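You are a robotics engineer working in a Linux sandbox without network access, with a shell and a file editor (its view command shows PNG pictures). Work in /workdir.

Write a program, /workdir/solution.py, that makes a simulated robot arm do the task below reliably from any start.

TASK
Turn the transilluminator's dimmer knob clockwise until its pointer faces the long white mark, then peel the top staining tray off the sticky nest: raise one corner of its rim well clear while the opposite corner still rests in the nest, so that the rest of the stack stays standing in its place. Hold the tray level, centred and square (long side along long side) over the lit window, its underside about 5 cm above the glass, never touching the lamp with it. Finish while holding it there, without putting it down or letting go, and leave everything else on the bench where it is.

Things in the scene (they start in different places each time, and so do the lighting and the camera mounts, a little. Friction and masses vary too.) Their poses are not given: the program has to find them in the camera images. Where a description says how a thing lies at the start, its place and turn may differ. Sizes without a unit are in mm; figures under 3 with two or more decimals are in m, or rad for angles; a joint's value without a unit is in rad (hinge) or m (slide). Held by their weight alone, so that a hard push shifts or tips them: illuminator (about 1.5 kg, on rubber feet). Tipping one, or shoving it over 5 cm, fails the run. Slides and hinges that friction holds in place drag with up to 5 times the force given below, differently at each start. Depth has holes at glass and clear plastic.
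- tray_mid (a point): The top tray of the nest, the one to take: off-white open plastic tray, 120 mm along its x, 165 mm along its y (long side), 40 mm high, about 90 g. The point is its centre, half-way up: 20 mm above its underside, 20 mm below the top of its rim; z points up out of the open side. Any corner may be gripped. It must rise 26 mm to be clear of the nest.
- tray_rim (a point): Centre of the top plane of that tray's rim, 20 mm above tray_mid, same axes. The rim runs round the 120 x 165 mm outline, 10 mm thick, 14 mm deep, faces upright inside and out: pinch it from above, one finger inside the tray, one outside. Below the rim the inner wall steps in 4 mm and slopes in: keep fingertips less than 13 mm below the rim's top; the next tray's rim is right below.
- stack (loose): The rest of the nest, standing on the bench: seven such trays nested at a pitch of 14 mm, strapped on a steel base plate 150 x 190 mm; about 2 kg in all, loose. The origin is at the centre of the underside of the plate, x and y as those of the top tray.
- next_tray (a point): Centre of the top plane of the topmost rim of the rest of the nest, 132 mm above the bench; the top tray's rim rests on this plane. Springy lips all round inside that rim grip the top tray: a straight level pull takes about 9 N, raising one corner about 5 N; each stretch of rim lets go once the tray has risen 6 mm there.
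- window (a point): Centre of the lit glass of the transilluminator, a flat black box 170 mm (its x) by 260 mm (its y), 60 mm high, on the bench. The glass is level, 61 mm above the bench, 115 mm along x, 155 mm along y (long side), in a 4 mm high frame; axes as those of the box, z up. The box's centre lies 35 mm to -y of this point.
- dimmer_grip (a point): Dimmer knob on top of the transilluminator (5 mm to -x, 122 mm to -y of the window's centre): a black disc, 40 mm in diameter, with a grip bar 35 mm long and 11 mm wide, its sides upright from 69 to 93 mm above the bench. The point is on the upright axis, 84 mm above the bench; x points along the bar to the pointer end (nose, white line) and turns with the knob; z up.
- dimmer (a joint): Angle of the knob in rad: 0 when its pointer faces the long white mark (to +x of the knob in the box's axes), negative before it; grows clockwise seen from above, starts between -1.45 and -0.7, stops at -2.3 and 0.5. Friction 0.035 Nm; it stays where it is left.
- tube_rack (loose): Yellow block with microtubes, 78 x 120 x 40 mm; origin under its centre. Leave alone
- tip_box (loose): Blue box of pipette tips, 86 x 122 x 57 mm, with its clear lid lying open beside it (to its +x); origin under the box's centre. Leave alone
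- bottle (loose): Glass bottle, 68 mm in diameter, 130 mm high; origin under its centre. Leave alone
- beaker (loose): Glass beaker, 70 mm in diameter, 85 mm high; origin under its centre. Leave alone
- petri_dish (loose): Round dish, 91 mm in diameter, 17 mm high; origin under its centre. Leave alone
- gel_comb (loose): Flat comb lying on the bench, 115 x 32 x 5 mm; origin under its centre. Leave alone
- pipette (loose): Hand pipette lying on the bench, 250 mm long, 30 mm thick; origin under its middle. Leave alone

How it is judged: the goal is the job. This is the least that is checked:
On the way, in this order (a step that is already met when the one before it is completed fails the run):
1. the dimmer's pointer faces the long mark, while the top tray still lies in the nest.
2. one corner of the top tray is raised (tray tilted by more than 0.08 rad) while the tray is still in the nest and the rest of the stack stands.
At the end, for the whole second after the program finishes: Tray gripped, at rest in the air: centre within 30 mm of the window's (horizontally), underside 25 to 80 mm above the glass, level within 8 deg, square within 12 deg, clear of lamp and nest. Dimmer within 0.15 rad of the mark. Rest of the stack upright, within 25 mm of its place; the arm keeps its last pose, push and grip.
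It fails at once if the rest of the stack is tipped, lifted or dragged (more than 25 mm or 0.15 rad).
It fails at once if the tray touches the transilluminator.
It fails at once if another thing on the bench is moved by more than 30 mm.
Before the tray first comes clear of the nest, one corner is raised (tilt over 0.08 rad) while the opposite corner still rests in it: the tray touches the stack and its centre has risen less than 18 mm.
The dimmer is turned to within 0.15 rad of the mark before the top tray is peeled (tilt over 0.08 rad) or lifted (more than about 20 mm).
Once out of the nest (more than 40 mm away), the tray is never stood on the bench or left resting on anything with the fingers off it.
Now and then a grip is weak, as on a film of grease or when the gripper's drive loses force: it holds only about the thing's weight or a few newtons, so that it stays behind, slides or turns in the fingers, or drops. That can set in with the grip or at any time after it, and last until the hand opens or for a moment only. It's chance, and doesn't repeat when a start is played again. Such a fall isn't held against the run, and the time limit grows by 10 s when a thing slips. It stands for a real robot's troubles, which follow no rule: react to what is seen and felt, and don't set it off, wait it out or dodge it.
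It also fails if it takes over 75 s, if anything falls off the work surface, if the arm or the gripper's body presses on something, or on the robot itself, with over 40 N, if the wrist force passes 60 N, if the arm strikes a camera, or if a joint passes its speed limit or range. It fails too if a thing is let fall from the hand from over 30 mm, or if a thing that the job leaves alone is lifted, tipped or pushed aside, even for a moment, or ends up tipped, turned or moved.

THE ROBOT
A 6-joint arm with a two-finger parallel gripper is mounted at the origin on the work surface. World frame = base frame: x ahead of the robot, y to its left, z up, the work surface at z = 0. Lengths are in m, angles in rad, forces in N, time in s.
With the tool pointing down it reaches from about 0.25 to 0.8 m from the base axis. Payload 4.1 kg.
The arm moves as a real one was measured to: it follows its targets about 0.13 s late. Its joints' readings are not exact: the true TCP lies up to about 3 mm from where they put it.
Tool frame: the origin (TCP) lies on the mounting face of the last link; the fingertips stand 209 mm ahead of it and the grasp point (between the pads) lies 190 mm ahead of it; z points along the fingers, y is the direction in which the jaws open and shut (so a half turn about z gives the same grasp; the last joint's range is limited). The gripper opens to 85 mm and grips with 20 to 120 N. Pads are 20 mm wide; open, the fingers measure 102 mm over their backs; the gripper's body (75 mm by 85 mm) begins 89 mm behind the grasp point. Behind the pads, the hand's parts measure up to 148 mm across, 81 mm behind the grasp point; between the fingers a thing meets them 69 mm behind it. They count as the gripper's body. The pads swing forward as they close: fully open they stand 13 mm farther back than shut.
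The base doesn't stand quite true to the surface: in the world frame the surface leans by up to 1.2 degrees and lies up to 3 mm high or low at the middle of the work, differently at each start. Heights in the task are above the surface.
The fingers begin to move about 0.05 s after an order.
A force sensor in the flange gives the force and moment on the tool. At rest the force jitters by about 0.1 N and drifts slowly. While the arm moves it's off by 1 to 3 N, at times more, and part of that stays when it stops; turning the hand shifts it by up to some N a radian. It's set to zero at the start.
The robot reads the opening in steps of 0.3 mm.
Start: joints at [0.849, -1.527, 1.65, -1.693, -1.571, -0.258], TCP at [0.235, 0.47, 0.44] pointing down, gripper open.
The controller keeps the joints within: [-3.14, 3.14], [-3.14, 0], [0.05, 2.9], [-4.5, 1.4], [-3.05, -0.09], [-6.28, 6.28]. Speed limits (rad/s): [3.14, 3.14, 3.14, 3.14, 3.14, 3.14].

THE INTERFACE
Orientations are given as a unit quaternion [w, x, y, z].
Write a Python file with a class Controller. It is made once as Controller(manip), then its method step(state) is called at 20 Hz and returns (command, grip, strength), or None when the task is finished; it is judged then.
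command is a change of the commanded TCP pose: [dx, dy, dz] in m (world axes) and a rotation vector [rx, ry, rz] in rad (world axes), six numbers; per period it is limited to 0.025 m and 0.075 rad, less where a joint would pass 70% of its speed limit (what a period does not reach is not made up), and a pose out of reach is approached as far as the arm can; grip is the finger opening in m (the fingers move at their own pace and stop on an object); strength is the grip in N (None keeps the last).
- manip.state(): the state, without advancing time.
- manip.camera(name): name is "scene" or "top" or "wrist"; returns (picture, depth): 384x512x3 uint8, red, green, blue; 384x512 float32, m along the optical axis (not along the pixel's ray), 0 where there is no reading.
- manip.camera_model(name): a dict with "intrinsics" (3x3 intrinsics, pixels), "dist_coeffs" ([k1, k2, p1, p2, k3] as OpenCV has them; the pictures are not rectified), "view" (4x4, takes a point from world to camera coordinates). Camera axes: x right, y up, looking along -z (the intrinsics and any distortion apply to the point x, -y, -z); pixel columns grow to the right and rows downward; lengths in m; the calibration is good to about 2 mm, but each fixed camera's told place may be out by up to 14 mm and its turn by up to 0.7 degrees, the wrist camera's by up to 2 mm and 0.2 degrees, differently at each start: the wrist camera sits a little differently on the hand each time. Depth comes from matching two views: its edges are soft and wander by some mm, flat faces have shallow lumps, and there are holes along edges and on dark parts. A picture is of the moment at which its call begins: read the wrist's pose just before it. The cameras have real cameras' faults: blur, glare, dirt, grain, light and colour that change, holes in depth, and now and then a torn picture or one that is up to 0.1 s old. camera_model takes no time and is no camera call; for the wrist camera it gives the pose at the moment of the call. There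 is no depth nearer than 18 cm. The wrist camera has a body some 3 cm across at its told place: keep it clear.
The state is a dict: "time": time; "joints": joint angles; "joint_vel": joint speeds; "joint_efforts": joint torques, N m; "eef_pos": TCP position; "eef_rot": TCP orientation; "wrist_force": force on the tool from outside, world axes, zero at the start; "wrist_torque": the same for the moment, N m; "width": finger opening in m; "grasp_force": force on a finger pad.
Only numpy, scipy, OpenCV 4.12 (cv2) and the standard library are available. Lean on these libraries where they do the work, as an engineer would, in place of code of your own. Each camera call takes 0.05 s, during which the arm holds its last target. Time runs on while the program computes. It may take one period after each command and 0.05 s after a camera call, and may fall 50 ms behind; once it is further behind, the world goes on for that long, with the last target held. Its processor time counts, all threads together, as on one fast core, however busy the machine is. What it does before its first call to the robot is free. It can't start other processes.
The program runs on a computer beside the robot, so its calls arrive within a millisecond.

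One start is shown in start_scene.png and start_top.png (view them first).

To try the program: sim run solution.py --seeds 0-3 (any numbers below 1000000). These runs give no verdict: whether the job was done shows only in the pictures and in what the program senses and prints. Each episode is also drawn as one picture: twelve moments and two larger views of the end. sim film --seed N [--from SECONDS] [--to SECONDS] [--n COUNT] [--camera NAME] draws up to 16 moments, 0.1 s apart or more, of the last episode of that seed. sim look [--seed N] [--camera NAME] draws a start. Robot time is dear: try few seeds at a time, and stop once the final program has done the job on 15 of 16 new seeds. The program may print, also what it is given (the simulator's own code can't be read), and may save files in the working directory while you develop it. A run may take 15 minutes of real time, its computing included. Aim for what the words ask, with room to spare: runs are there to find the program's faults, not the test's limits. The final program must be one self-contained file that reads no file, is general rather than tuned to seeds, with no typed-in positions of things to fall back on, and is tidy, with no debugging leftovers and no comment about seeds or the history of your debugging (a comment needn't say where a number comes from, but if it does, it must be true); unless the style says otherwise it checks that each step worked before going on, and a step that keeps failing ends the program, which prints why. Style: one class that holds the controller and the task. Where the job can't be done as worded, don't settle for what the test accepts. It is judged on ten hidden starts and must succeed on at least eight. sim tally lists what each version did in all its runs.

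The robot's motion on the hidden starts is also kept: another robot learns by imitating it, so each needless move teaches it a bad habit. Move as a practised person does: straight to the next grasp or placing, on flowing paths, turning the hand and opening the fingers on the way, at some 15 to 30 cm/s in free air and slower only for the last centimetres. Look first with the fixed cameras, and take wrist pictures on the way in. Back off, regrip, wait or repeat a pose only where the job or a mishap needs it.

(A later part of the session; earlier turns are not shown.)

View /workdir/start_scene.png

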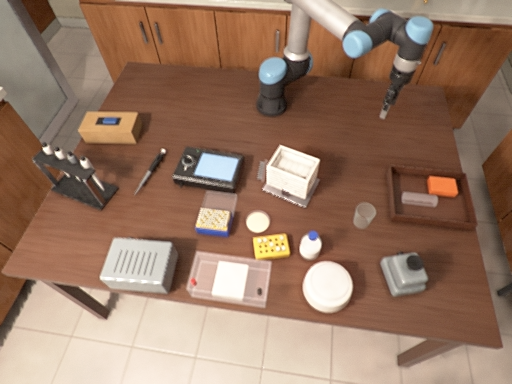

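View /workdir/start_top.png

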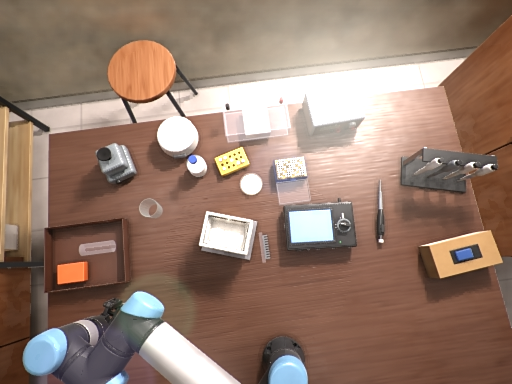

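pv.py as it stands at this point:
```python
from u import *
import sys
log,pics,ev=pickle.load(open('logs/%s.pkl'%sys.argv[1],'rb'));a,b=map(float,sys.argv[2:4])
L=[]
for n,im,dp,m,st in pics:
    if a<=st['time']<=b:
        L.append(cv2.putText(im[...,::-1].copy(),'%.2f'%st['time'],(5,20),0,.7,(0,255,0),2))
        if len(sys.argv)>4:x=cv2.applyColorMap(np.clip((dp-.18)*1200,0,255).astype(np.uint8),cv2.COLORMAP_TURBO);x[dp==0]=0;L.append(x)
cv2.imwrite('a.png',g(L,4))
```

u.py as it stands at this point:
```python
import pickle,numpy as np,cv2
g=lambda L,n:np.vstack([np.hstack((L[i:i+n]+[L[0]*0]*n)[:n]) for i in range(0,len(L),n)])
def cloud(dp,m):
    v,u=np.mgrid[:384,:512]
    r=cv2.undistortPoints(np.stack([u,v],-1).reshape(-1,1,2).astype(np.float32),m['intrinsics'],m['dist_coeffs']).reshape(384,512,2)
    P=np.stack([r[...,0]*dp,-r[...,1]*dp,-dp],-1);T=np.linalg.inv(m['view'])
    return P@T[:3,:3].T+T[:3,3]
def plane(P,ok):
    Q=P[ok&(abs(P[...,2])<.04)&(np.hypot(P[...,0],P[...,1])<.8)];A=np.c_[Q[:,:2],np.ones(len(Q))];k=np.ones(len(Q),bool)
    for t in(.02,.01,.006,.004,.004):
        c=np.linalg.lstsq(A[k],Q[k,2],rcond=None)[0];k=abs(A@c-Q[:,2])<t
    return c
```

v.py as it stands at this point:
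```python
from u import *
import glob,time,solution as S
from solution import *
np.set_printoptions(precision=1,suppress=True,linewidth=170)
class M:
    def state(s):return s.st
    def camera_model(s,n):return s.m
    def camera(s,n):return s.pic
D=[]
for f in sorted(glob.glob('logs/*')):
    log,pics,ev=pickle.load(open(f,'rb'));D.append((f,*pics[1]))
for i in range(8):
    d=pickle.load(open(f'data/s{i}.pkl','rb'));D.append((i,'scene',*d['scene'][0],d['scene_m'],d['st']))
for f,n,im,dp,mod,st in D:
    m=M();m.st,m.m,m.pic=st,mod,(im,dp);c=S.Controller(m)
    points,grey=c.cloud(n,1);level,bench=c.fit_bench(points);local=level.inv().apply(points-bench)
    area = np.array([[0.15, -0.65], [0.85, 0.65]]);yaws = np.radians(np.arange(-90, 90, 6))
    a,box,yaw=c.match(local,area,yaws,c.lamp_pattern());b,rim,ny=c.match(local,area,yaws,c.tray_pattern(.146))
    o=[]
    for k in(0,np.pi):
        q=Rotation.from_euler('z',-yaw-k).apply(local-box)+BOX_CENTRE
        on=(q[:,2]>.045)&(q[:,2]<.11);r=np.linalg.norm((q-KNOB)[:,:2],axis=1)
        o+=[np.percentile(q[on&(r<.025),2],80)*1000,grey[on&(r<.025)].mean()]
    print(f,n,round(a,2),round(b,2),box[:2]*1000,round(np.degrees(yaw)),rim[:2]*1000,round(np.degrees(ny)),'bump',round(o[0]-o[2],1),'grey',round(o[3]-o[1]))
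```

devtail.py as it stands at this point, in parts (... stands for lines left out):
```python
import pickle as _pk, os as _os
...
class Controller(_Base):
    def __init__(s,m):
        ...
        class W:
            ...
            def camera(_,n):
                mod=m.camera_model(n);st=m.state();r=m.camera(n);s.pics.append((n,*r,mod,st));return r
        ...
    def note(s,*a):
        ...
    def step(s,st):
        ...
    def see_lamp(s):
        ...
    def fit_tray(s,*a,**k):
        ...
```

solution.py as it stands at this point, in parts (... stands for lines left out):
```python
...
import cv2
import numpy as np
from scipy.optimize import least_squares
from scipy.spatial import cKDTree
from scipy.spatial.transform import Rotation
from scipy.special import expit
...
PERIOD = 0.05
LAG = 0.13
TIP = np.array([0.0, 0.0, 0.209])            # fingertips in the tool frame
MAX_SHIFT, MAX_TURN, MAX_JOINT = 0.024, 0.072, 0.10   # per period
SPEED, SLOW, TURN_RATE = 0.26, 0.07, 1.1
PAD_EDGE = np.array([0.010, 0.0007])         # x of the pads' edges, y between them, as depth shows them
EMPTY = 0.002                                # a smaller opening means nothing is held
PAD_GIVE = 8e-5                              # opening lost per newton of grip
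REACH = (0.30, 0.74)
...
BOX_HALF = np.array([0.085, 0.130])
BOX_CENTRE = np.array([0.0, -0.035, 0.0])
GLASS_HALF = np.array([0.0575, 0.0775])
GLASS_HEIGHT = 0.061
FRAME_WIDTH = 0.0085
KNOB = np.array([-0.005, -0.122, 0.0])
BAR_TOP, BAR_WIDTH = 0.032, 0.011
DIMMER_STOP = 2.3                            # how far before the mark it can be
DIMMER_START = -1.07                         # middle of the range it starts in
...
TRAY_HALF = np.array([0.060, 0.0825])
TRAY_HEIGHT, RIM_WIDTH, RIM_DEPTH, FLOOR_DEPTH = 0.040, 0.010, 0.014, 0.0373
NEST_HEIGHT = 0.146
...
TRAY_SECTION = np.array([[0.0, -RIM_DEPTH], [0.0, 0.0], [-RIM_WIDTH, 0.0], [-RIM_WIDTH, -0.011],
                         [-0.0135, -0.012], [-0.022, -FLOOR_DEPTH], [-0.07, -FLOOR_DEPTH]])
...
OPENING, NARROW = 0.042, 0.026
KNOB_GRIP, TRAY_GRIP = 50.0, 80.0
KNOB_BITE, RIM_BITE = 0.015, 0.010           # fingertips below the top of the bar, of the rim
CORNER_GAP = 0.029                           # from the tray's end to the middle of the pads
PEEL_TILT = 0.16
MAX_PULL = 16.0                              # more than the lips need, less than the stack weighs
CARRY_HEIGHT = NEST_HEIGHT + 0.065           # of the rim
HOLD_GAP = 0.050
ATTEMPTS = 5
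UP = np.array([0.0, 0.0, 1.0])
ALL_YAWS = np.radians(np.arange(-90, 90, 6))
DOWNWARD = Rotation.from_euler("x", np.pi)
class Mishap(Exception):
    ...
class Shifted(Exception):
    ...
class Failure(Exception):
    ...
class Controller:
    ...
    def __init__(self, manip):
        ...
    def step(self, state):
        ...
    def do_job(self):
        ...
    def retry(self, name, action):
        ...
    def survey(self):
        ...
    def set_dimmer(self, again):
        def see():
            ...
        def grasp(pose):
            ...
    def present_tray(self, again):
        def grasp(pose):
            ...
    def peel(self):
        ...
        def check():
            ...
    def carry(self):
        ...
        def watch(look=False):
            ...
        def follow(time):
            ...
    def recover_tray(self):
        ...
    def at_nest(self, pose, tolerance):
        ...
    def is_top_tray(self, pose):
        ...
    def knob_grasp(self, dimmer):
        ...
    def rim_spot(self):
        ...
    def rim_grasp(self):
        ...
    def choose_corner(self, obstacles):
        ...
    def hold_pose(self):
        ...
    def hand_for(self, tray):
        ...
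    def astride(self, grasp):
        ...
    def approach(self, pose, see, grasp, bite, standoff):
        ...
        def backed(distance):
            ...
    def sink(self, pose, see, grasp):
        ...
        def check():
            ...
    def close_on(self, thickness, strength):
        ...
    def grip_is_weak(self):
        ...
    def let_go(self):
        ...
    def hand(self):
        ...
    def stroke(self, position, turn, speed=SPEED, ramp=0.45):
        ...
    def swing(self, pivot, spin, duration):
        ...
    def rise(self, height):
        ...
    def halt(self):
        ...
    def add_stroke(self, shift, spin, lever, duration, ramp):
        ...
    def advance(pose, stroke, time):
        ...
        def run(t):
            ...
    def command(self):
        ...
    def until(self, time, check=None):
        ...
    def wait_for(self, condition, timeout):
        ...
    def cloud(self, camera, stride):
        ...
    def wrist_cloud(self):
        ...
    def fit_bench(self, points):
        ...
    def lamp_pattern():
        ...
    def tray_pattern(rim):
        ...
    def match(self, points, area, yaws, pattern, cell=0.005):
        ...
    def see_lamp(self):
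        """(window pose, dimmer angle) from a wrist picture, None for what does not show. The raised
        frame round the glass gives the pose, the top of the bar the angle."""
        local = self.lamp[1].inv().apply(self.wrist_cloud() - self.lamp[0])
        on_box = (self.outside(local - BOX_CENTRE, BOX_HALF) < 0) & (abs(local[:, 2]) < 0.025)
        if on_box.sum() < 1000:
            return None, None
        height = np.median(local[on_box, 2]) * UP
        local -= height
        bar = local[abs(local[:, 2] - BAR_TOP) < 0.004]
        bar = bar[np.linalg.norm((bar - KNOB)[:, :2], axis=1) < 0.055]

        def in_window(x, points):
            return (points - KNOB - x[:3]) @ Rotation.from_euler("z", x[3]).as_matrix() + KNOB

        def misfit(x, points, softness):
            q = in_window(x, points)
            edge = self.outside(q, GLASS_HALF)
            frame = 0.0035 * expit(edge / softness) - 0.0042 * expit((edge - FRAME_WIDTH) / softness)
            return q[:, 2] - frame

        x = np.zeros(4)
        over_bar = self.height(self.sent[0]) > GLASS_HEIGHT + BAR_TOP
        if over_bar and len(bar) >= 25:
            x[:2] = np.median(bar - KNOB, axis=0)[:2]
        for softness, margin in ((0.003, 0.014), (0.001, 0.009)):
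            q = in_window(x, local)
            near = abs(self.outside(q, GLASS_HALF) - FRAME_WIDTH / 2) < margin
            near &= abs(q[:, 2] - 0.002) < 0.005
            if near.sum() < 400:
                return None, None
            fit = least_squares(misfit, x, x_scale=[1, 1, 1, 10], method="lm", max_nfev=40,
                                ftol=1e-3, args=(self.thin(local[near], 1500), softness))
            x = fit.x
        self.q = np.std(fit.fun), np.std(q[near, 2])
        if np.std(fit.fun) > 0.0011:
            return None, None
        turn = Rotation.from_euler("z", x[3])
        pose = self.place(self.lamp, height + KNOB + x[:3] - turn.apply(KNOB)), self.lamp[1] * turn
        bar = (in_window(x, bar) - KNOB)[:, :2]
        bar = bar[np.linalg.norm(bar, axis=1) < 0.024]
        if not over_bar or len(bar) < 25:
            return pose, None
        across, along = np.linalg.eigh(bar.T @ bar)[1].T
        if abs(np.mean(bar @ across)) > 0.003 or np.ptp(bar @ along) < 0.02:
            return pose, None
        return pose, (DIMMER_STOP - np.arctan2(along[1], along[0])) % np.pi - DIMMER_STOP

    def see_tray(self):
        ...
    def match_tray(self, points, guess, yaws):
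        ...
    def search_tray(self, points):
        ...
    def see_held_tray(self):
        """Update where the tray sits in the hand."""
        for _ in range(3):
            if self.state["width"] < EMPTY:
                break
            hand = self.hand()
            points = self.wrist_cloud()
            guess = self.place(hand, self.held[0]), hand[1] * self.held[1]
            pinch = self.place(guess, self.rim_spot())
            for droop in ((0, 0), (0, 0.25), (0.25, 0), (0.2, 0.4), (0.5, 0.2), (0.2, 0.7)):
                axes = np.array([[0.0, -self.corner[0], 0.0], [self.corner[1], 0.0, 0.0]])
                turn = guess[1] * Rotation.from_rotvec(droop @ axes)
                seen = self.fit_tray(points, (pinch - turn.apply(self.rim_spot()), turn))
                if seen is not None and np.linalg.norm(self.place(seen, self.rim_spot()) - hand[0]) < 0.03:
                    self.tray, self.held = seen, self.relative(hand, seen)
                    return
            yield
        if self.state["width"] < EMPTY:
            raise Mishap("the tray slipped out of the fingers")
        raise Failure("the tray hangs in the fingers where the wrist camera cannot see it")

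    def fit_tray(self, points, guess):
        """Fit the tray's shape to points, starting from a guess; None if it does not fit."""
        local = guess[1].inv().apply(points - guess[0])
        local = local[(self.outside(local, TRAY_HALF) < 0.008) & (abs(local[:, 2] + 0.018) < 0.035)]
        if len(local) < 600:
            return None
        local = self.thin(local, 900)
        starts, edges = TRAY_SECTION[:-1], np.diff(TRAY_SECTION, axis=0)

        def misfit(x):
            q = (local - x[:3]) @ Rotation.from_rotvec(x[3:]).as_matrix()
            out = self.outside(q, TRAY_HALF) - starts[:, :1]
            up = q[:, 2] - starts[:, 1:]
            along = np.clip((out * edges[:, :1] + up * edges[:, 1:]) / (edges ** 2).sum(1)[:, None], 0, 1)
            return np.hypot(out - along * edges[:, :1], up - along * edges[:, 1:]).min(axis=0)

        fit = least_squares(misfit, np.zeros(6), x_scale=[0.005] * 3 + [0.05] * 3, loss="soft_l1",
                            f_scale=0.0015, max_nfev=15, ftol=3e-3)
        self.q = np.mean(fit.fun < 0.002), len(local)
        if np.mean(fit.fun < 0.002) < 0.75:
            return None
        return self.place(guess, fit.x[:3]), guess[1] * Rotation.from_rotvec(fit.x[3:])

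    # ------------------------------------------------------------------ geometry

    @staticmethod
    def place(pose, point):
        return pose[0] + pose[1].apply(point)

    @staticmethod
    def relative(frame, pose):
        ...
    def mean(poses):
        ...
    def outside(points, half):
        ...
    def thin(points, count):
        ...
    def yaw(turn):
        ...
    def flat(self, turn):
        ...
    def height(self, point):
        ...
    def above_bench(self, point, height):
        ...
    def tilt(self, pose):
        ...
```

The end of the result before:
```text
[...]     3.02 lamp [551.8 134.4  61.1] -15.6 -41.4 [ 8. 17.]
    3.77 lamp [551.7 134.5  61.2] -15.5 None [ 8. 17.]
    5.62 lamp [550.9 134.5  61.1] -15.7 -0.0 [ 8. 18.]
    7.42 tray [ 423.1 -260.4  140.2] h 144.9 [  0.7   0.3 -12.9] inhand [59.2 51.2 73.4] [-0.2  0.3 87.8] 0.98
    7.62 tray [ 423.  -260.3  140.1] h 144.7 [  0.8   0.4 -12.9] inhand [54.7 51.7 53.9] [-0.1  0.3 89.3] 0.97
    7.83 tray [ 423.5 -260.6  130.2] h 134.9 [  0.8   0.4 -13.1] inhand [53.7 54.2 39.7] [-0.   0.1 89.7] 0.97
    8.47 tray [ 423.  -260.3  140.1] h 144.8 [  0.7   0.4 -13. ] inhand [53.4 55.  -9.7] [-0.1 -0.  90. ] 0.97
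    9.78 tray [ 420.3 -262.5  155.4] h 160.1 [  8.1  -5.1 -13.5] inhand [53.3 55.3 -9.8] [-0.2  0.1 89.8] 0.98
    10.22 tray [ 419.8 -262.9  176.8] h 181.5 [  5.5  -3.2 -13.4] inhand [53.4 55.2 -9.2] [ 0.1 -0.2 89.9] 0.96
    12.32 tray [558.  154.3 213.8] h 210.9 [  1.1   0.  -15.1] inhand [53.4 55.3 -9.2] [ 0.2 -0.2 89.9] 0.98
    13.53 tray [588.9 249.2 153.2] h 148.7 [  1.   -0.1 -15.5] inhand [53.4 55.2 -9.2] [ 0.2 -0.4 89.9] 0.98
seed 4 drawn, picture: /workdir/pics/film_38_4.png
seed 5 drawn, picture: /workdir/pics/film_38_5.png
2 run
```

```bash
cd /workdir; python3 - <<'E'
s=open('solution.py').read()
def rep(a,b):
    global s
    assert s.count(a)==1,a
    s=s.replace(a,b)
rep("        if np.std(fit.fun) > 0.0011:","        if np.var(q[near, 2]) - np.var(fit.fun) < 0.001 ** 2:")
rep("< 0.002) < 0.75","< 0.002) < 0.85")
open('solution.py','w').write(s)
E
cat > inj.sh <<'E'
#!/bin/bash
# inj.sh seed which(tray|knob) delay duration opening
cat > inj_$1.py <<F

_Logged=Controller
class Controller(_Logged):
    t0=None;over=False
    def step(s,st):
        r=super().step(st)
        if r is None:return r
        if s.t0 is None and s.opening==0 and (s.strength==TRAY_GRIP)==('$2'=='tray') and st['grasp_force']>40:s.t0=st['time']+$3
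        if s.t0 and st['time']>=s.t0 and not s.over:
            if s.opening>0 or st['time']>s.t0+$4:s.over=True;s.note('INJECT end')
            else:return r[0],$5,r[2]
        return r
F
(cat solution.py; echo "VERBOSE=1"; cat devtail.py inj_$1.py) > dev_$1.py; sim run dev_$1.py --seeds $1 | grep -v ' lamp \[.*NOPE'; rm dev_$1.py inj_$1.py
E
chmod +x inj.sh; ./inj.sh 4 tray 0.6 9 0.0096; ./inj.sh 5 tray 2.6 9 0.0096;  ./inj.sh 2 tray 2.6 0.3 0.0098
```

```text
seed 4: ran (15.81 s, 0.21 s of it while the program computed)
  peaks (forces smoothed over 0.04 s; joint_speed as a share of its limit): {'wrist_N': 6.42, 'joint_speed': 0.35}
  printed:
    Mishap while taking the tray: the grip gave way in the peel
    Done: the tray is held over the window.
    log 3521_244 camerr [-0.7 -0.6  0. ] drift [-0.  -0.  -0.1] w 3.4
    2.41 lamp [512.9 150.6  62.2] 14.6 -66.0 [ 9. 17.]
    2.61 lamp [514.8 150.2  52.2] 15.4 -64.4 [ 8. 17.]
    2.81 lamp [513.  150.6  62.3] 14.6 -67.3 [ 8. 17.]
    3.56 lamp [513.  150.8  62.5] 14.6 None [ 8. 17.]
    5.81 lamp [512.1 151.   66.9] 14.5 0.3 [ 8. 18.]
    7.56 tray [ 430.2 -165.7  149.8] h 145.1 [-0.1  0.8 18.6] inhand [53.6 58.3 73.3] [ 0.   0.2 88.4] 0.98
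    7.76 tray [ 429.8 -165.1  139.8] h 135.0 [-0.1  0.9 18.6] inhand [51.1 54.4 63.4] [-0.   0.2 90.2] 0.98
    7.96 tray [ 430.4 -165.7  149.9] h 145.2 [-0.1  0.9 18.7] inhand [53.3 54.8 29.6] [-0.   0.1 90.1] 0.98
    8.61 tray [ 430.2 -165.7  150. ] h 145.3 [-0.1  0.7 18.5] inhand [53.5 55.  -9.9] [ 0.  -0.2 89.8] 0.98
    9.46 tray [ 430.  -165.8  150.1] h 145.3 [-0.   0.7 18.6] inhand [53.2 55.1 -8. ] [-1.   0.7 90. ] 0.98
    9.46 INJECT end
    9.81 tray [ 429.9 -165.8  150.1] h 145.4 [ 0.   0.6 18.5] inhand [ 53.5  55.1 -10. ] [-0.1 -0.1 89.9] 0.98
    11.11 tray [ 428.7 -168.9  164.6] h 159.9 [ 6.9 -4.5 18.3] inhand [ 53.5  55.5 -10. ] [-0.2  0.  90. ] 0.98
    11.31 tray [ 428.6 -168.9  165.9] h 161.1 [ 6.9 -4.7 18.7] inhand [53.4 55.4 -9.6] [-0.3 -0.  90.3] 0.97
    11.56 tray [ 427.6 -166.5  182.8] h 178.0 [ 4.  -3.2 18.6] inhand [50.7 55.4 -6.4] [-0.4 -0.8 90.2] 0.98
    13.31 tray [475.5 178.7 213.1] h 210.4 [-0.1  0.5 15.7] inhand [50.6 55.4 -6.5] [-0.3 -0.7 90.4] 0.97
    14.51 tray [487.8 270.3 152.2] h 149.9 [-0.1  0.5 14.4] inhand [50.7 55.4 -6.5] [-0.3 -0.7 90.2] 0.97
seed 4 drawn, picture: /workdir/pics/film_39_4.png
1 run
seed 5: stopped at 14.69 s: the program stopped with an error, or used up its computing time (14.69 s, 0.19 s of it while the program computed)
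  peaks (forces smoothed over 0.04 s; joint_speed as a share of its limit): {'wrist_N': 6.19, 'joint_speed': 0.35}
  printed:
    Traceback (most recent call last):
      File "/workdir/dev_5.py", line 771, in step
        r=super().step(st)
      File "/workdir/dev_5.py", line 752, in step
        _pk.dump((s.log,s.pics,s.ev),open('logs/%s.pkl'%name,'wb'))
        ~~~~~~~~^^^^^^^^^^^^^^^^^^^^^^^^^^^^^^^^^^^^^^^^^^^^^^^^^^^
    OSError: [Errno 27] File too large
    Mishap while taking the tray: the grip gave way in the peel
    Done: the tray is held over the window.
seed 5 drawn, picture: /workdir/pics/film_40_5.png
1 run
seed 2: ran (14.92 s, 0.23 s of it while the program computed)
  peaks (forces smoothed over 0.04 s; joint_speed as a share of its limit): {'wrist_N': 10.88, 'joint_speed': 0.35}
  printed:
    The tray moved in the fingers; making up for it.
    Done: the tray is held over the window.
    log 3488_300 camerr [-2.4  0.3  0. ] drift [-0.1 -0.  -0.1] w 3.4
    2.62 lamp [530.6 115.7  60.3] 13.8 -49.7 [ 9. 17.]
    2.83 lamp [529.7 115.8  50.2] 12.7 -49.1 [ 9. 17.]
    3.02 lamp [529.2 115.7  54.7] 12.4 -48.6 [ 9. 17.]
    3.77 lamp [530.8 116.2  60.1] 13.7 None [ 9. 18.]
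    5.72 lamp [530.4 116.5  63.3] 13.7 0.7 [ 8. 17.]
    7.62 tray [ 456.7 -250.2  137.6] h 141.3 [  0.5   0.6 -52.8] inhand [50.7 60.1 77. ] [ -0.3   0.3 -88.5] 0.98
    7.83 tray [ 457.9 -247.2  140.3] h 143.9 [  0.5   0.5 -52.9] inhand [56.8 55.2 53.6] [ -0.3   0.1 -89.3] 0.97
    8.03 tray [ 458.4 -246.2  135.2] h 138.8 [  0.5   0.4 -52.7] inhand [56.2 53.8 33.8] [  0.   -0.1 -89.8] 0.98
    8.68 tray [ 458.  -247.   140.5] h 144.2 [  0.5   0.3 -52.8] inhand [53.7 55.  -9.9] [  0.   -0.2 -89.9] 0.98
    9.97 tray [ 461.  -247.4  154.6] h 158.2 [ -6.2   5.5 -53.2] inhand [ 53.6  55.  -10.1] [  0.2  -0.1 -90. ] 0.97
    10.43 tray [ 461.5 -247.2  175.7] h 179.3 [ -3.7   3.9 -53.2] inhand [53.7 55.  -9.5] [ -0.1   0.2 -90.1] 0.97
    11.62 tray [495.5  -3.8 210.7] h 210.8 [  0.7   0.  -20. ] inhand [53.9 55.2 -9.7] [ -0.2   0.2 -89.9] 0.97
    11.72 tray [497.5  22.1 207.1] h 206.8 [ -1.7   1.7 -16.7] inhand [53.5 55.2 -5.6] [ -2.6   2.  -90.3] 0.97
    11.78 tray [498.7  35.7 205.4] h 204.9 [ -3.6   1.8 -14.9] inhand [53.7 55.2 -3.8] [ -4.5   2.1 -90.3] 0.97
    11.88 tray [499.7  54.2 205.6] h 204.9 [ -3.5   2.  -12.2] inhand [53.7 55.2 -3.5] [ -4.5   2.4 -90.2] 0.98
    11.88 INJECT end
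    11.97 tray [500.1  59.1 206.2] h 205.5 [ -3.4   1.2 -11.8] inhand [53.5 55.3 -3.7] [ -4.6   1.8 -90.5] 0.98
    12.43 tray [504.  130.4 209.5] h 207.7 [-1.4 -1.8 -1.3] inhand [53.2 55.2 -1.7] [ -5.5   0.6 -90.1] 0.97
    13.62 tray [505.7 234.6 151.4] h 148.3 [ 0.6 -0.6 13.8] inhand [53.1 55.1 -1.7] [ -5.6   0.6 -90. ] 0.96
seed 2 drawn, picture: /workdir/pics/film_41_2.png
1 run
```

```bash
cd /workdir; sed -i "s/s.pics.append((n,\*r,mod,st))/s.pics.append((n,*r,mod,st))/; s/_pk.dump((s.log,s.pics,s.ev)/_pk.dump((s.log,s.pics if len(s.pics)<22 else s.pics[:2]+s.pics[2::len(s.pics)\/\/10+1]+s.pics[-8:],s.ev)/" devtail.py
f(){ ./inj.sh $@ | grep -v ' lamp \[' | awk '{if($2=="tray"&&$1<9)next;print}' | cut -c1-150 > out_$1.txt; }; f 5 tray 2.6 9 0.0097; f 2 tray 2.8 9 0.012; f 3 tray 2.1 9 0.012; cat out_5.txt out_2.txt out_3.txt
```

```text
seed 5: ran (14.92 s, 0.22 s of it while the program computed)
  peaks (forces smoothed over 0.04 s; joint_speed as a share of its limit): {'wrist_N': 11.14, 'joint_speed': 0.35}
  printed:
    Done: the tray is held over the window.
    log 3493_224 camerr [ 0.6 -0.1  0. ] drift [-0.  -0.  -0.1] w 9.8
    9.77 tray [ 419.9 -262.3  155.4] h 160.1 [  8.2  -5.1 -13.3] inhand [ 53.3  55.4 -10. ] [-0.1 -0.  89.9] 0.97
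    10.22 tray [ 419.3 -262.8  176.7] h 181.5 [  5.5  -3.2 -13.3] inhand [53.5 55.3 -9.3] [ 0.2 -0.3 89.8] 0.97
    11.42 tray [484.2 -68.5 209.5] h 210.7 [  1.2  -0.3 -14.1] inhand [53.4 55.4 -9.5] [ 0.2 -0.5 89.9] 0.98
    11.52 tray [491.1 -47.2 209.7] h 210.5 [  1.4  -0.4 -14.4] inhand [53.4 55.4 -9.2] [ 0.4 -0.6 89.7] 0.97
    11.62 tray [498.1 -26.2 210.1] h 210.5 [  1.3  -0.5 -14.2] inhand [53.5 55.4 -9.2] [ 0.4 -0.7 90. ] 0.98
    11.72 tray [505.5  -3.6 210.6] h 210.6 [  1.4  -0.3 -14.4] inhand [53.3 55.5 -9.2] [ 0.5 -0.5 89.9] 0.97
    11.82 tray [513.   19.2 211. ] h 210.6 [  1.3  -0.4 -14.6] inhand [53.3 55.5 -9.2] [ 0.4 -0.6 89.8] 0.97
    11.92 tray [520.6  41.9 211.5] h 210.7 [  1.3  -0.5 -14.6] inhand [53.4 55.5 -9.3] [ 0.4 -0.7 89.9] 0.97
    12.02 tray [528.1  64.8 211.8] h 210.6 [  1.4  -0.3 -14.8] inhand [53.3 55.5 -9.1] [ 0.5 -0.6 89.8] 0.98
    12.12 tray [535.8  87.5 212.3] h 210.7 [  1.3  -0.2 -15. ] inhand [53.4 55.3 -9.2] [ 0.5 -0.5 89.7] 0.98
    12.22 tray [543.3 110.3 212.7] h 210.7 [  1.3  -0.4 -14.9] inhand [53.5 55.4 -9.1] [ 0.4 -0.7 89.8] 0.97
    12.32 tray [550.8 133.1 213.2] h 210.8 [  1.3  -0.3 -14.9] inhand [53.5 55.4 -9.2] [ 0.5 -0.6 90. ] 0.97
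    12.37 tray [554.8 145.2 213.6] h 210.9 [  1.3  -0.3 -15.2] inhand [53.3 55.6 -9.2] [ 0.4 -0.6 89.8] 0.98
    12.47 tray [560.  161.5 213.6] h 210.6 [  1.1  -0.3 -14.9] inhand [53.5 55.5 -9.2] [ 0.3 -0.6 90. ] 0.98
    12.57 tray [566.3 180.  213.8] h 210.5 [  1.2  -0.4 -15. ] inhand [53.4 55.4 -9.1] [ 0.4 -0.7 90.1] 0.96
    12.67 tray [573.6 201.8 213. ] h 209.2 [  1.2  -0.3 -15.3] inhand [53.4 55.4 -9.2] [ 0.4 -0.6 89.9] 0.98
    12.77 tray [580.8 223.8 208.4] h 204.3 [  1.2  -0.  -15.3] inhand [53.3 55.4 -9.1] [ 0.4 -0.4 90. ] 0.98
    12.87 tray [585.9 240.1 198.2] h 193.8 [  1.5  -0.3 -15.4] inhand [53.3 55.6 -8.5] [ 0.7 -0.7 89.9] 0.97
    12.97 tray [588.  247.  186.2] h 181.6 [  1.7  -0.5 -15.4] inhand [53.3 55.5 -8.1] [ 1.  -1.  89.9] 0.97
    13.07 tray [588.7 248.5 174.5] h 170.0 [  1.6  -0.5 -15.5] inhand [53.5 55.5 -8.1] [ 1.  -1.1 89.8] 0.97
    13.17 tray [588.9 249.  164.1] h 159.5 [  1.6  -0.4 -15.6] inhand [53.3 55.4 -7.9] [ 1.  -1.  89.8] 0.96
    13.27 tray [588.9 248.9 157. ] h 152.4 [  1.6  -0.4 -15.5] inhand [53.5 55.4 -8.2] [ 1.  -1.  89.8] 0.97
    13.37 tray [589.  249.  153.2] h 148.6 [  1.5  -0.3 -15.5] inhand [53.4 55.4 -8.1] [ 1.  -1.  89.9] 0.98
    13.47 tray [588.8 249.  152. ] h 147.5 [  1.5  -0.4 -15.4] inhand [53.4 55.6 -8.2] [ 0.9 -1.  89.9] 0.98
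    13.57 tray [589.  249.  151.8] h 147.3 [  1.5  -0.5 -15.6] inhand [53.4 55.5 -8.2] [ 1.  -1.1 89.7] 0.98
    13.62 tray [589.  248.8 151.7] h 147.2 [  1.5  -0.4 -15.6] inhand [53.5 55.4 -8.2] [ 1.  -1.1 89.8] 0.98
seed 5 drawn, picture: /workdir/pics/film_42_5.png
1 run
seed 2: ran (13.61 s, 0.36 s of it while the program computed)
  peaks (forces smoothed over 0.04 s; joint_speed as a share of its limit): {'wrist_N': 7.52, 'joint_speed': 0.35}
  printed:
    Stopped: the tray hangs in the fingers where the wrist camera cannot see it
    log 3488_300 camerr [-2.4  0.2  0. ] drift [ -5.2 -26.8  -0.4] w 12.1
    9.95 tray [ 461.1 -247.5  154.5] h 158.1 [ -6.2   5.3 -53.3] inhand [ 53.5  55.1 -10.2] [  0.   -0.2 -90.2] 0.97
    10.4 tray [ 461.6 -247.3  175.4] h 179.0 [ -3.6   3.9 -53. ] inhand [53.7 55.1 -9.5] [ -0.2   0.3 -90. ] 0.97
    11.8 tray [499.8  56.9 211.7] h 211.0 [  0.8  -0.  -11.7] inhand [53.7 55.  -9.7] [ -0.2   0.4 -90. ] 0.97
    11.9 tray - 0.71
    11.9 tray [501.7  87.3 167.3] h 166.2 [ 0.5 -0.2 -7.4] inhand [57.5 54.5 35.2] [ -0.4   0.3 -89.4] 0.96
    11.9 tray [501.6  87.6 167.4] h 166.2 [ 0.4 -0.1 -7.7] inhand [57.8 54.3 35.2] [ -0.6   0.4 -89.6] 0.95
    11.9 tray [501.6  87.4 167.3] h 166.2 [ 0.5 -0.1 -7.9] inhand [57.6 54.3 35.2] [ -0.5   0.4 -89.8] 0.97
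    11.9 tray [501.6  87.5 167.4] h 166.2 [ 0.5 -0.2 -7.7] inhand [57.8 54.3 35.2] [ -0.5   0.3 -89.6] 0.97
    11.95 tray - 0.28
    12.05 tray - 0
    12.05 tray - 0.31
    12.05 tray - 0.62
    12.05 tray [470.7 104.6 118.5] h 117.4 [  3.4 -45.9  -6.8] inhand [40.  22.7 83.9] [  2.  -45.4 -92.2] 0.96
    12.1 tray [470.9 104.5 118.6] h 117.5 [  3.2 -45.9  -6.5] inhand [39.9 23.  83.8] [  1.8 -45.4 -91.9] 0.97
    12.1 tray - 0.81
    12.2 tray - 0.82
    12.2 tray - 0.65
    12.2 tray - 0.78
    12.2 tray - 0.45
    12.2 tray - 0.48
    12.26 tray - 0.28
seed 2 drawn, picture: /workdir/pics/film_43_2.png
1 run
seed 3: ran (12.83 s, 0.38 s of it while the program computed)
  peaks (forces smoothed over 0.04 s; joint_speed as a share of its limit): {'wrist_N': 7.52, 'joint_speed': 0.35}
  printed:
    The tray moved in the fingers; making up for it.
    Stopped: the tray hangs in the fingers where the wrist camera cannot see it
    log 3405_239 camerr [-1.  -0.2  0. ] drift [ 0.1 -0.1 -6. ] w 12.1
    9.77 tray [ 492.8 -315.6  154.4] h 159.8 [ 6.  -5.8 68.7] inhand [ 53.5  55.1 -10.2] [-0.1  0.  90. ] 0.98
    10.22 tray [ 493.2 -316.   175.6] h 181.1 [ 3.5 -4.1 68.8] inhand [53.7 55.  -9.5] [ 0.2 -0.3 90.2] 0.98
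    10.92 tray [ 486.1 -245.6  205.1] h 210.4 [-0.4 -1.5 59. ] inhand [53.6 55.2 -9.6] [ 0.3 -0.6 90. ] 0.98
    11.02 tray [ 484.4 -223.3  186.2] h 191.4 [-0.2 -1.5 55.7] inhand [53.  54.3  9.6] [ 0.5 -0.6 89.4] 0.97
    11.12 tray - 0.53
    11.12 tray - 0.41
    11.12 tray - 0.51
    11.12 tray - 0.36
    11.12 tray - 0.26
    11.18 tray - 0.18
    11.28 tray - 0
    11.28 tray - 0.48
    11.28 tray [ 478.7 -191.9  104.1] h 109.2 [-0.9 22.4 68.6] inhand [49.1 55.7 92.7] [  0.1  23.  106.6] 0.95
    11.28 tray - 0.49
    11.28 tray - 0.56
    11.33 tray - 0.25
    11.43 tray - 0
    11.43 tray - 0
    11.43 tray - 0.6
    11.43 tray - 0.7
    11.43 tray [ 488.2 -195.2  106.9] h 111.9 [-0.6 19.6 68.6] inhand [58.9 52.7 94.4] [  0.6  20.1 106.8] 0.92
    11.48 tray - 0.41
seed 3 drawn, picture: /workdir/pics/film_44_3.png
1 run
```

```bash
cd /workdir; python3 - <<'E'
s=open('solution.py').read()
def rep(a,b):
    global s
    assert s.count(a)==1,a
    s=s.replace(a,b)
rep('''        if self.state["width"] < EMPTY:
            raise Mishap("the tray slipped''','''        if self.state["width"] < EMPTY or self.state["grasp_force"] < 1.0:
            raise Mishap("the tray slipped''')
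open('solution.py','w').write(s)
E
f(){ ./inj.sh $@ | grep -v ' lamp \[' | awk '{if($2=="tray"&&$1<10.5)next;print}' | cut -c1-150 > out_$1.txt; }; f 2 tray 2.8 0.15 0.012; f 3 tray 2.1 0.15 0.012; f 4 tray 1.5 .15 0.012;  cat out_2.txt out_3.txt out_4.txt
```

```text
seed 2: ran (17.18 s, 1.08 s of it while the program computed)
  peaks (forces smoothed over 0.04 s; joint_speed as a share of its limit): {'wrist_N': 7.99, 'joint_speed': 0.35}
  printed:
    Mishap while taking the tray: the tray slipped out of the fingers
    Stopped: the tray is lost, or does not lie open side up
    log 3488_300 camerr [-2.3  0.2  0. ] drift [-0.  0. -0.] w 42.1
    11.81 tray [500.1  56.5 211.7] h 211.0 [  0.8  -0.1 -11.6] inhand [53.7 55.2 -9.8] [ -0.1   0.3 -89.9] 0.97
    11.91 tray - 0.71
    11.91 tray [501.7  87.  167.3] h 166.1 [ 0.5 -0.3 -7.6] inhand [57.7 54.2 35.2] [ -0.4   0.2 -89.5] 0.96
    11.91 tray [501.8  87.1 167.3] h 166.2 [ 0.4 -0.2 -7.8] inhand [57.8 54.3 35.1] [ -0.5   0.3 -89.7] 0.95
    11.91 tray [501.7  87.1 167.3] h 166.1 [ 0.5 -0.2 -7.9] inhand [57.8 54.3 35.2] [ -0.4   0.3 -89.8] 0.97
    11.91 tray [501.8  87.2 167.3] h 166.2 [ 0.4 -0.1 -7.8] inhand [57.9 54.3 35.1] [ -0.5   0.4 -89.7] 0.97
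    11.96 tray - 0.27
    11.96 INJECT end
    12.06 tray - 0
    12.06 tray - 0.24
    12.06 tray - 0.58
    12.06 tray - 0.62
    12.11 tray [471.1 102.8 118.4] h 117.3 [  3.3 -45.4  -6.5] inhand [38.7 23.  83.9] [  2.  -44.9 -92. ] 0.94
    12.11 tray - 0.7
    12.56 tray - 0
    13.57 tray - 0.78
    13.57 tray - 0.78
    13.95 tray - 0.8
    13.95 tray - 0.78
    14.03 tray - 0.78
    15.32 tray - 0.72
    15.38 tray - 0.75
    15.79 tray - 0.74
    15.79 tray - 0.73
    15.88 tray - 0.69
seed 2 drawn, picture: /workdir/pics/film_45_2.png
1 run
seed 3: ran (16.27 s, 1.07 s of it while the program computed)
  peaks (forces smoothed over 0.04 s; joint_speed as a share of its limit): {'wrist_N': 7.57, 'joint_speed': 0.35}
  printed:
    Mishap while taking the tray: the tray slipped out of the fingers
    Stopped: the tray is lost, or does not lie open side up
    log 3405_239 camerr [-0.9 -0.1  0. ] drift [ 0. -0. -0.] w 42.1
    10.89 tray [ 485.9 -245.8  204.9] h 210.2 [-0.4 -1.5 58.9] inhand [53.6 55.1 -9.4] [ 0.3 -0.4 89.9] 0.97
    10.99 tray - 0.66
    10.99 tray [ 484.8 -219.5  165.3] h 170.5 [-2.2  2.3 55.5] inhand [51.1 51.2 30.5] [-1.5  3.4 89.2] 0.97
    10.99 tray [ 484.8 -219.7  165.4] h 170.5 [-2.2  2.3 55.5] inhand [51.2 51.2 30.5] [-1.6  3.4 89.3] 0.97
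    10.99 tray [ 484.8 -219.6  165.3] h 170.5 [-2.1  2.3 55.4] inhand [51.1 51.2 30.5] [-1.5  3.4 89.2] 0.98
    10.99 tray [ 484.9 -219.6  165.3] h 170.4 [-2.2  2.3 55.3] inhand [51.2 51.2 30.6] [-1.6  3.4 89.1] 0.98
    11.04 tray - 0.26
    11.04 INJECT end
    11.14 tray - 0
    11.14 tray - 0
    11.14 tray - 0
    11.14 tray - 0.48
    11.14 tray - 0.56
    11.14 tray - 0.48
    11.59 tray - 0.8
    12.62 tray - 0.81
    12.62 tray - 0.82
    13.01 tray - 0.79
    14.36 tray - 0.83
    14.41 tray - 0.84
    14.46 tray - 0.84
    14.9 tray - 0.83
    14.9 tray - 0.82
seed 3 drawn, picture: /workdir/pics/film_46_3.png
1 run
seed 4: ran (18.76 s, 0.31 s of it while the program computed)
  peaks (forces smoothed over 0.04 s; joint_speed as a share of its limit): {'wrist_N': 6.42, 'joint_speed': 0.35}
  printed:
    Mishap while taking the tray: the tray slipped out of the fingers
    Done: the tray is held over the window.
    log 3521_244 camerr [-0.8 -0.7  0. ] drift [-0.  -0.  -0.1] w 3.4
    10.51 tray [ 428.7 -169.   202.2] h 197.4 [ 2.2 -1.2 18.7] inhand [53.5 55.5 -9.6] [ 0.3 -0.4 90.4] 0.97
    10.61 tray - 0.68
    10.61 tray [ 428.6 -168.2  168.4] h 163.7 [ 0.6 -0.2 18.4] inhand [54.4 56.3 32.6] [-0.1 -0.2 90. ] 0.97
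    10.61 tray [ 428.6 -168.3  168.5] h 163.7 [ 0.7 -0.1 18.2] inhand [54.4 56.3 32.6] [-0.  -0.2 89.9] 0.97
    10.61 tray [ 428.5 -168.2  168.3] h 163.6 [ 0.7  0.  18.1] inhand [54.4 56.4 32.7] [-0.  -0.  89.8] 0.97
    10.61 tray [ 428.6 -168.3  168.3] h 163.5 [ 0.6 -0.1 18. ] inhand [54.5 56.3 32.8] [-0.1 -0.1 89.7] 0.98
    10.66 tray - 0.26
    10.66 INJECT end
    10.76 tray - 0
    10.76 tray - 0.52
    10.76 tray [ 430.1 -165.6  154.8] h 150.0 [-0.1  0.4 18.3] inhand [57.7 56.2 50.4] [-0.2 -0.1 90. ] 0.97
    10.76 tray [ 430.1 -165.8  154.5] h 149.8 [ 0.   0.8 18.3] inhand [57.8 56.3 50.6] [-0.1  0.3 90. ] 0.98
    10.81 tray [ 430.2 -165.8  154.4] h 149.7 [-0.1  0.7 18.1] inhand [57.9 56.2 50.7] [-0.2  0.3 89.9] 0.98
    10.81 tray [ 430.1 -165.8  154.4] h 149.7 [-0.1  0.7 18.4] inhand [57.9 56.3 50.7] [-0.2  0.2 90.2] 0.98
    11.26 tray [ 430.  -165.9  154.5] h 149.8 [-0.1  0.7 18.4] inhand [87.8 70.5 51.2] [-0.1  0.1 90.4] 0.99
    11.76 tray [ 429.9 -165.9  154.4] h 149.6 [-0.1  0.8 18.1] inhand [60.5 58.7 66.4] [ 0.   0.2 89.9] 0.97
    11.96 tray [ 429.9 -166.   154.3] h 149.5 [-0.2  0.8 18.3] inhand [53.9 55.4 52.7] [-0.   0.1 90. ] 0.99
    12.16 tray [ 429.7 -165.9  148.8] h 144.1 [-0.1  0.9 18.4] inhand [53.4 55.2 35.2] [ 0.   0.1 90.2] 0.98
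    12.81 tray [ 429.9 -165.7  154.5] h 149.8 [-0.1  0.8 18.4] inhand [53.4 54.8 -9.9] [ 0.  -0.  90.2] 0.98
    14.11 tray [ 428.4 -169.2  168.8] h 164.1 [ 7.2 -4.8 18.2] inhand [53.4 55.5 -9.6] [ 0.2 -0.2 90.4] 0.97
    14.51 tray [ 428.  -169.4  185.5] h 180.8 [ 4.8 -2.9 18. ] inhand [53.3 55.6 -9.6] [ 0.2 -0.1 90.1] 0.97
    16.26 tray [475.6 175.5 213.8] h 211.0 [-0.1  0.6 15.5] inhand [53.6 55.4 -9.6] [ 0.2 -0.1 90.3] 0.97
    17.46 tray [487.8 270.6 152.1] h 149.9 [-0.1  0.5 14.6] inhand [53.4 55.4 -9.5] [ 0.2 -0.2 90.3] 0.97
seed 4 drawn, picture: /workdir/pics/film_47_4.png
1 run
```

```bash
cd /workdir; python3 pv.py 3488_300 13 16 d; mv a.png b.png; python3 pv.py 3405_239 12.4 16 d; python3 -c "
import cv2,numpy as np
cv2.imwrite('a.png',np.vstack([cv2.imread('a.png'),cv2.imread('b.png')]))"
```

View /workdir/a.png

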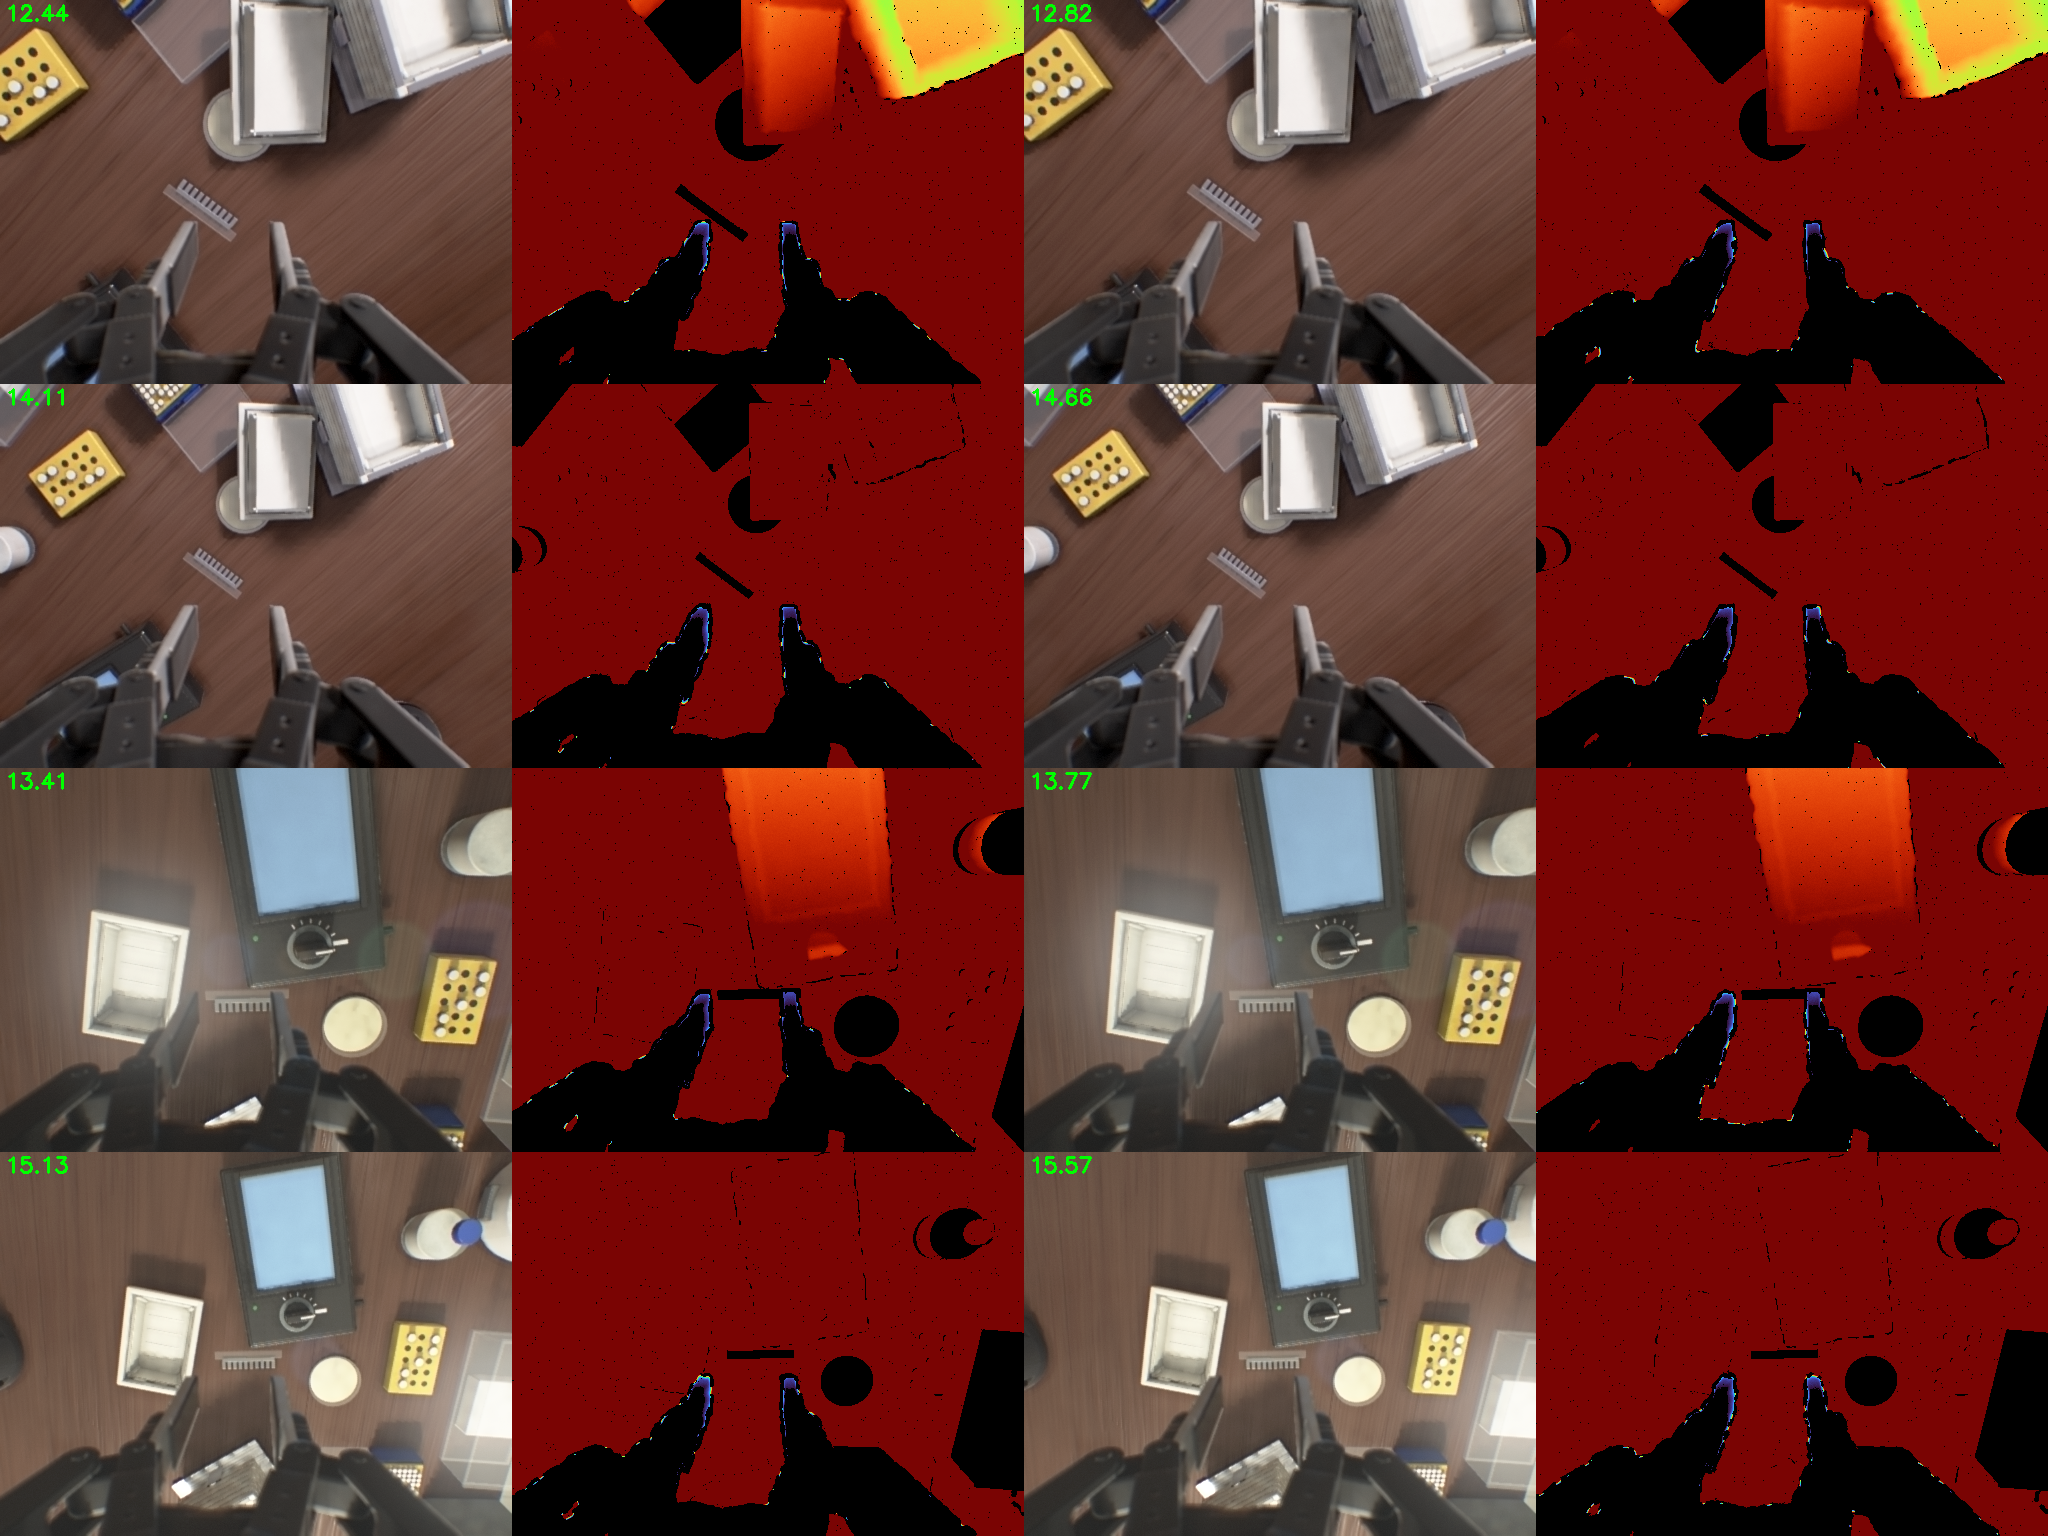

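```bash
cd /workdir; python3 - <<'E'
s=open('solution.py').read()
def rep(a,b):
    global s
    assert s.count(a)==1,a
    s=s.replace(a,b)
i=s.index("        self.q = np.mean(fit.fun < 0.002)");j=s.index("    # ------------------------------------------------------------------ geometry")
s=s[:i]+'''        turn = Rotation.from_rotvec(fit.x[3:])
        q = turn.inv().apply(local - fit.x[:3])
        under_rim = (q[:, 2] < -RIM_DEPTH) & (self.outside(q, TRAY_HALF) > -0.011 + 0.35 * (q[:, 2] + RIM_DEPTH))
        good = fit.fun < 0.0025
        self.q = np.mean(good[~under_rim]), len(local)
        if np.mean(good[~under_rim]) < 0.88 or np.mean(good & (q[:, 2] > 0.008 - FLOOR_DEPTH)) < 0.15:
            return None
        return self.place(guess, fit.x[:3]), guess[1] * turn

'''+s[j:]
open('solution.py','w').write(s)
E
cat > v.py <<'E'
from u import *
import sys,time,solution as S
from solution import *
np.set_printoptions(precision=1,suppress=True,linewidth=170)
class M:
    def state(s):return s.st
    def camera_model(s,n):return s.m
    def camera(s,n):return s.pic
for name in ('3488_300','3405_239'):
    log,pics,ev=pickle.load(open('logs/%s.pkl'%name,'rb'));m=M();m.st=log[0][0];c=S.Controller(m)
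    for i,(n,im,dp,mod,st) in enumerate(pics):
        m.st,m.m,m.pic=st,mod,(im,dp)
        if i==0:c.level,c.bench=c.fit_bench(c.wrist_cloud());c.nest=(np.array([.46,-.25,.14]) if name[2]=='8' else np.array([.49,-.31,.14]),Rotation.identity())
        if st['time']>7.4:
            c.q=0;t=time.time();r=c.search_tray(c.wrist_cloud());print(name,round(st['time'],2),c.q,r and (r[0]*1000,np.degrees(r[1].as_euler('xyz'))),round(time.time()-t,2))
E
python3 v.py
```

```text
3488_300 7.56 (np.float64(0.9833333333333333), 900) (array([ 456.2, -249. ,  140.3]), array([  0.5,   0.5, -52.8])) 0.18
3488_300 7.76 (np.float64(0.99), 900) (array([ 456.3, -248.9,  140.3]), array([  0.4,   0.3, -52.8])) 0.18
3488_300 7.96 (np.float64(0.9866666666666667), 900) (array([ 456.3, -248.6,  134.8]), array([  0.5,   0.4, -52.9])) 0.22
3488_300 8.61 (np.float64(0.9933259176863182), 900) (array([ 456.3, -248.7,  140.5]), array([  0.5,   0.4, -52.9])) 0.15
3488_300 9.91 (np.float64(0.977728285077951), 900) (array([ 459.4, -249.2,  154.8]), array([ -6.1,   5.5, -52.9])) 0.16
3488_300 10.36 (np.float64(0.9788418708240535), 900) (array([ 459.9, -249.1,  175.6]), array([ -3.7,   3.8, -53. ])) 0.16
3488_300 11.76 (np.float64(0.9866071428571429), 900) (array([499.9,  54.3, 211.7]), array([  0.8,  -0.1, -11.6])) 0.15
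3488_300 11.86 (np.float64(0.987736900780379), 900) (array([501.6,  85.1, 167.2]), array([ 0.6, -0.3, -8. ])) 0.15
3488_300 12.01 (np.float64(0.9832026875699889), 900) (array([471.6, 100.5, 118.4]), array([  3.3, -45.9,  -6.9])) 0.16
3488_300 12.51 (np.float64(0.9773539928486293), 900) (array([447.2,  80.1,  97.6]), array([ 17.4, -23.1, -21.9])) 0.18
3488_300 13.41 (np.float64(0.9496124031007752), 900) (array([320.1,  44.4,  37.6]), array([ 0.1, -0.7, -6.9])) 0.2
3488_300 13.77 (np.float64(0.956359102244389), 900) (array([320.2,  44. ,  37.7]), array([ 0.3, -0.3, -6.9])) 0.2
3488_300 15.13 (np.float64(0.9346733668341709), 900) (array([320.2,  44.1,  37.4]), array([ 0.5,  0. , -6. ])) 0.22
3488_300 15.57 (np.float64(0.9196428571428571), 900) (array([320.8,  44.3,  37.4]), array([ 0.5,  0.5, -6.1])) 0.22
3405_239 7.54 (np.float64(0.9888888888888889), 900) (array([ 490.5, -312.4,  139.5]), array([-0.9, -0.5, 68.8])) 0.17
3405_239 7.74 (np.float64(0.9888888888888889), 900) (array([ 490.5, -312.2,  139.6]), array([-0.9, -0.6, 68.8])) 0.15
3405_239 8.39 (np.float64(0.9888888888888889), 900) (array([ 490.6, -312.2,  139.1]), array([-0.8, -0.6, 68.6])) 0.13
3405_239 9.69 (np.float64(0.978865406006674), 900) (array([ 492. , -315.3,  154.5]), array([ 5.9, -5.7, 68.5])) 0.15
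3405_239 10.14 (np.float64(0.9833147942157954), 900) (array([ 492.2, -315.7,  175.3]), array([ 3.6, -4.3, 68.7])) 0.15
3405_239 10.84 (np.float64(0.9766407119021134), 900) (array([ 485.2, -245.1,  204.9]), array([-0.4, -1.6, 59.1])) 0.15
3405_239 10.94 (np.float64(0.9888888888888889), 900) (array([ 484.3, -219. ,  165.3]), array([-2.3,  2.4, 55.3])) 0.16
3405_239 11.09 (np.float64(0.9891304347826086), 900) None 0.33
3405_239 11.54 0 None 0.14
3405_239 12.44 (np.float64(0.9633375474083439), 900) None 0.27
3405_239 12.82 (np.float64(0.9619289340101523), 900) None 0.21
3405_239 14.11 (np.float64(0.9672727272727273), 900) None 0.36
3405_239 14.66 (np.float64(0.9743276283618582), 900) None 0.3
```

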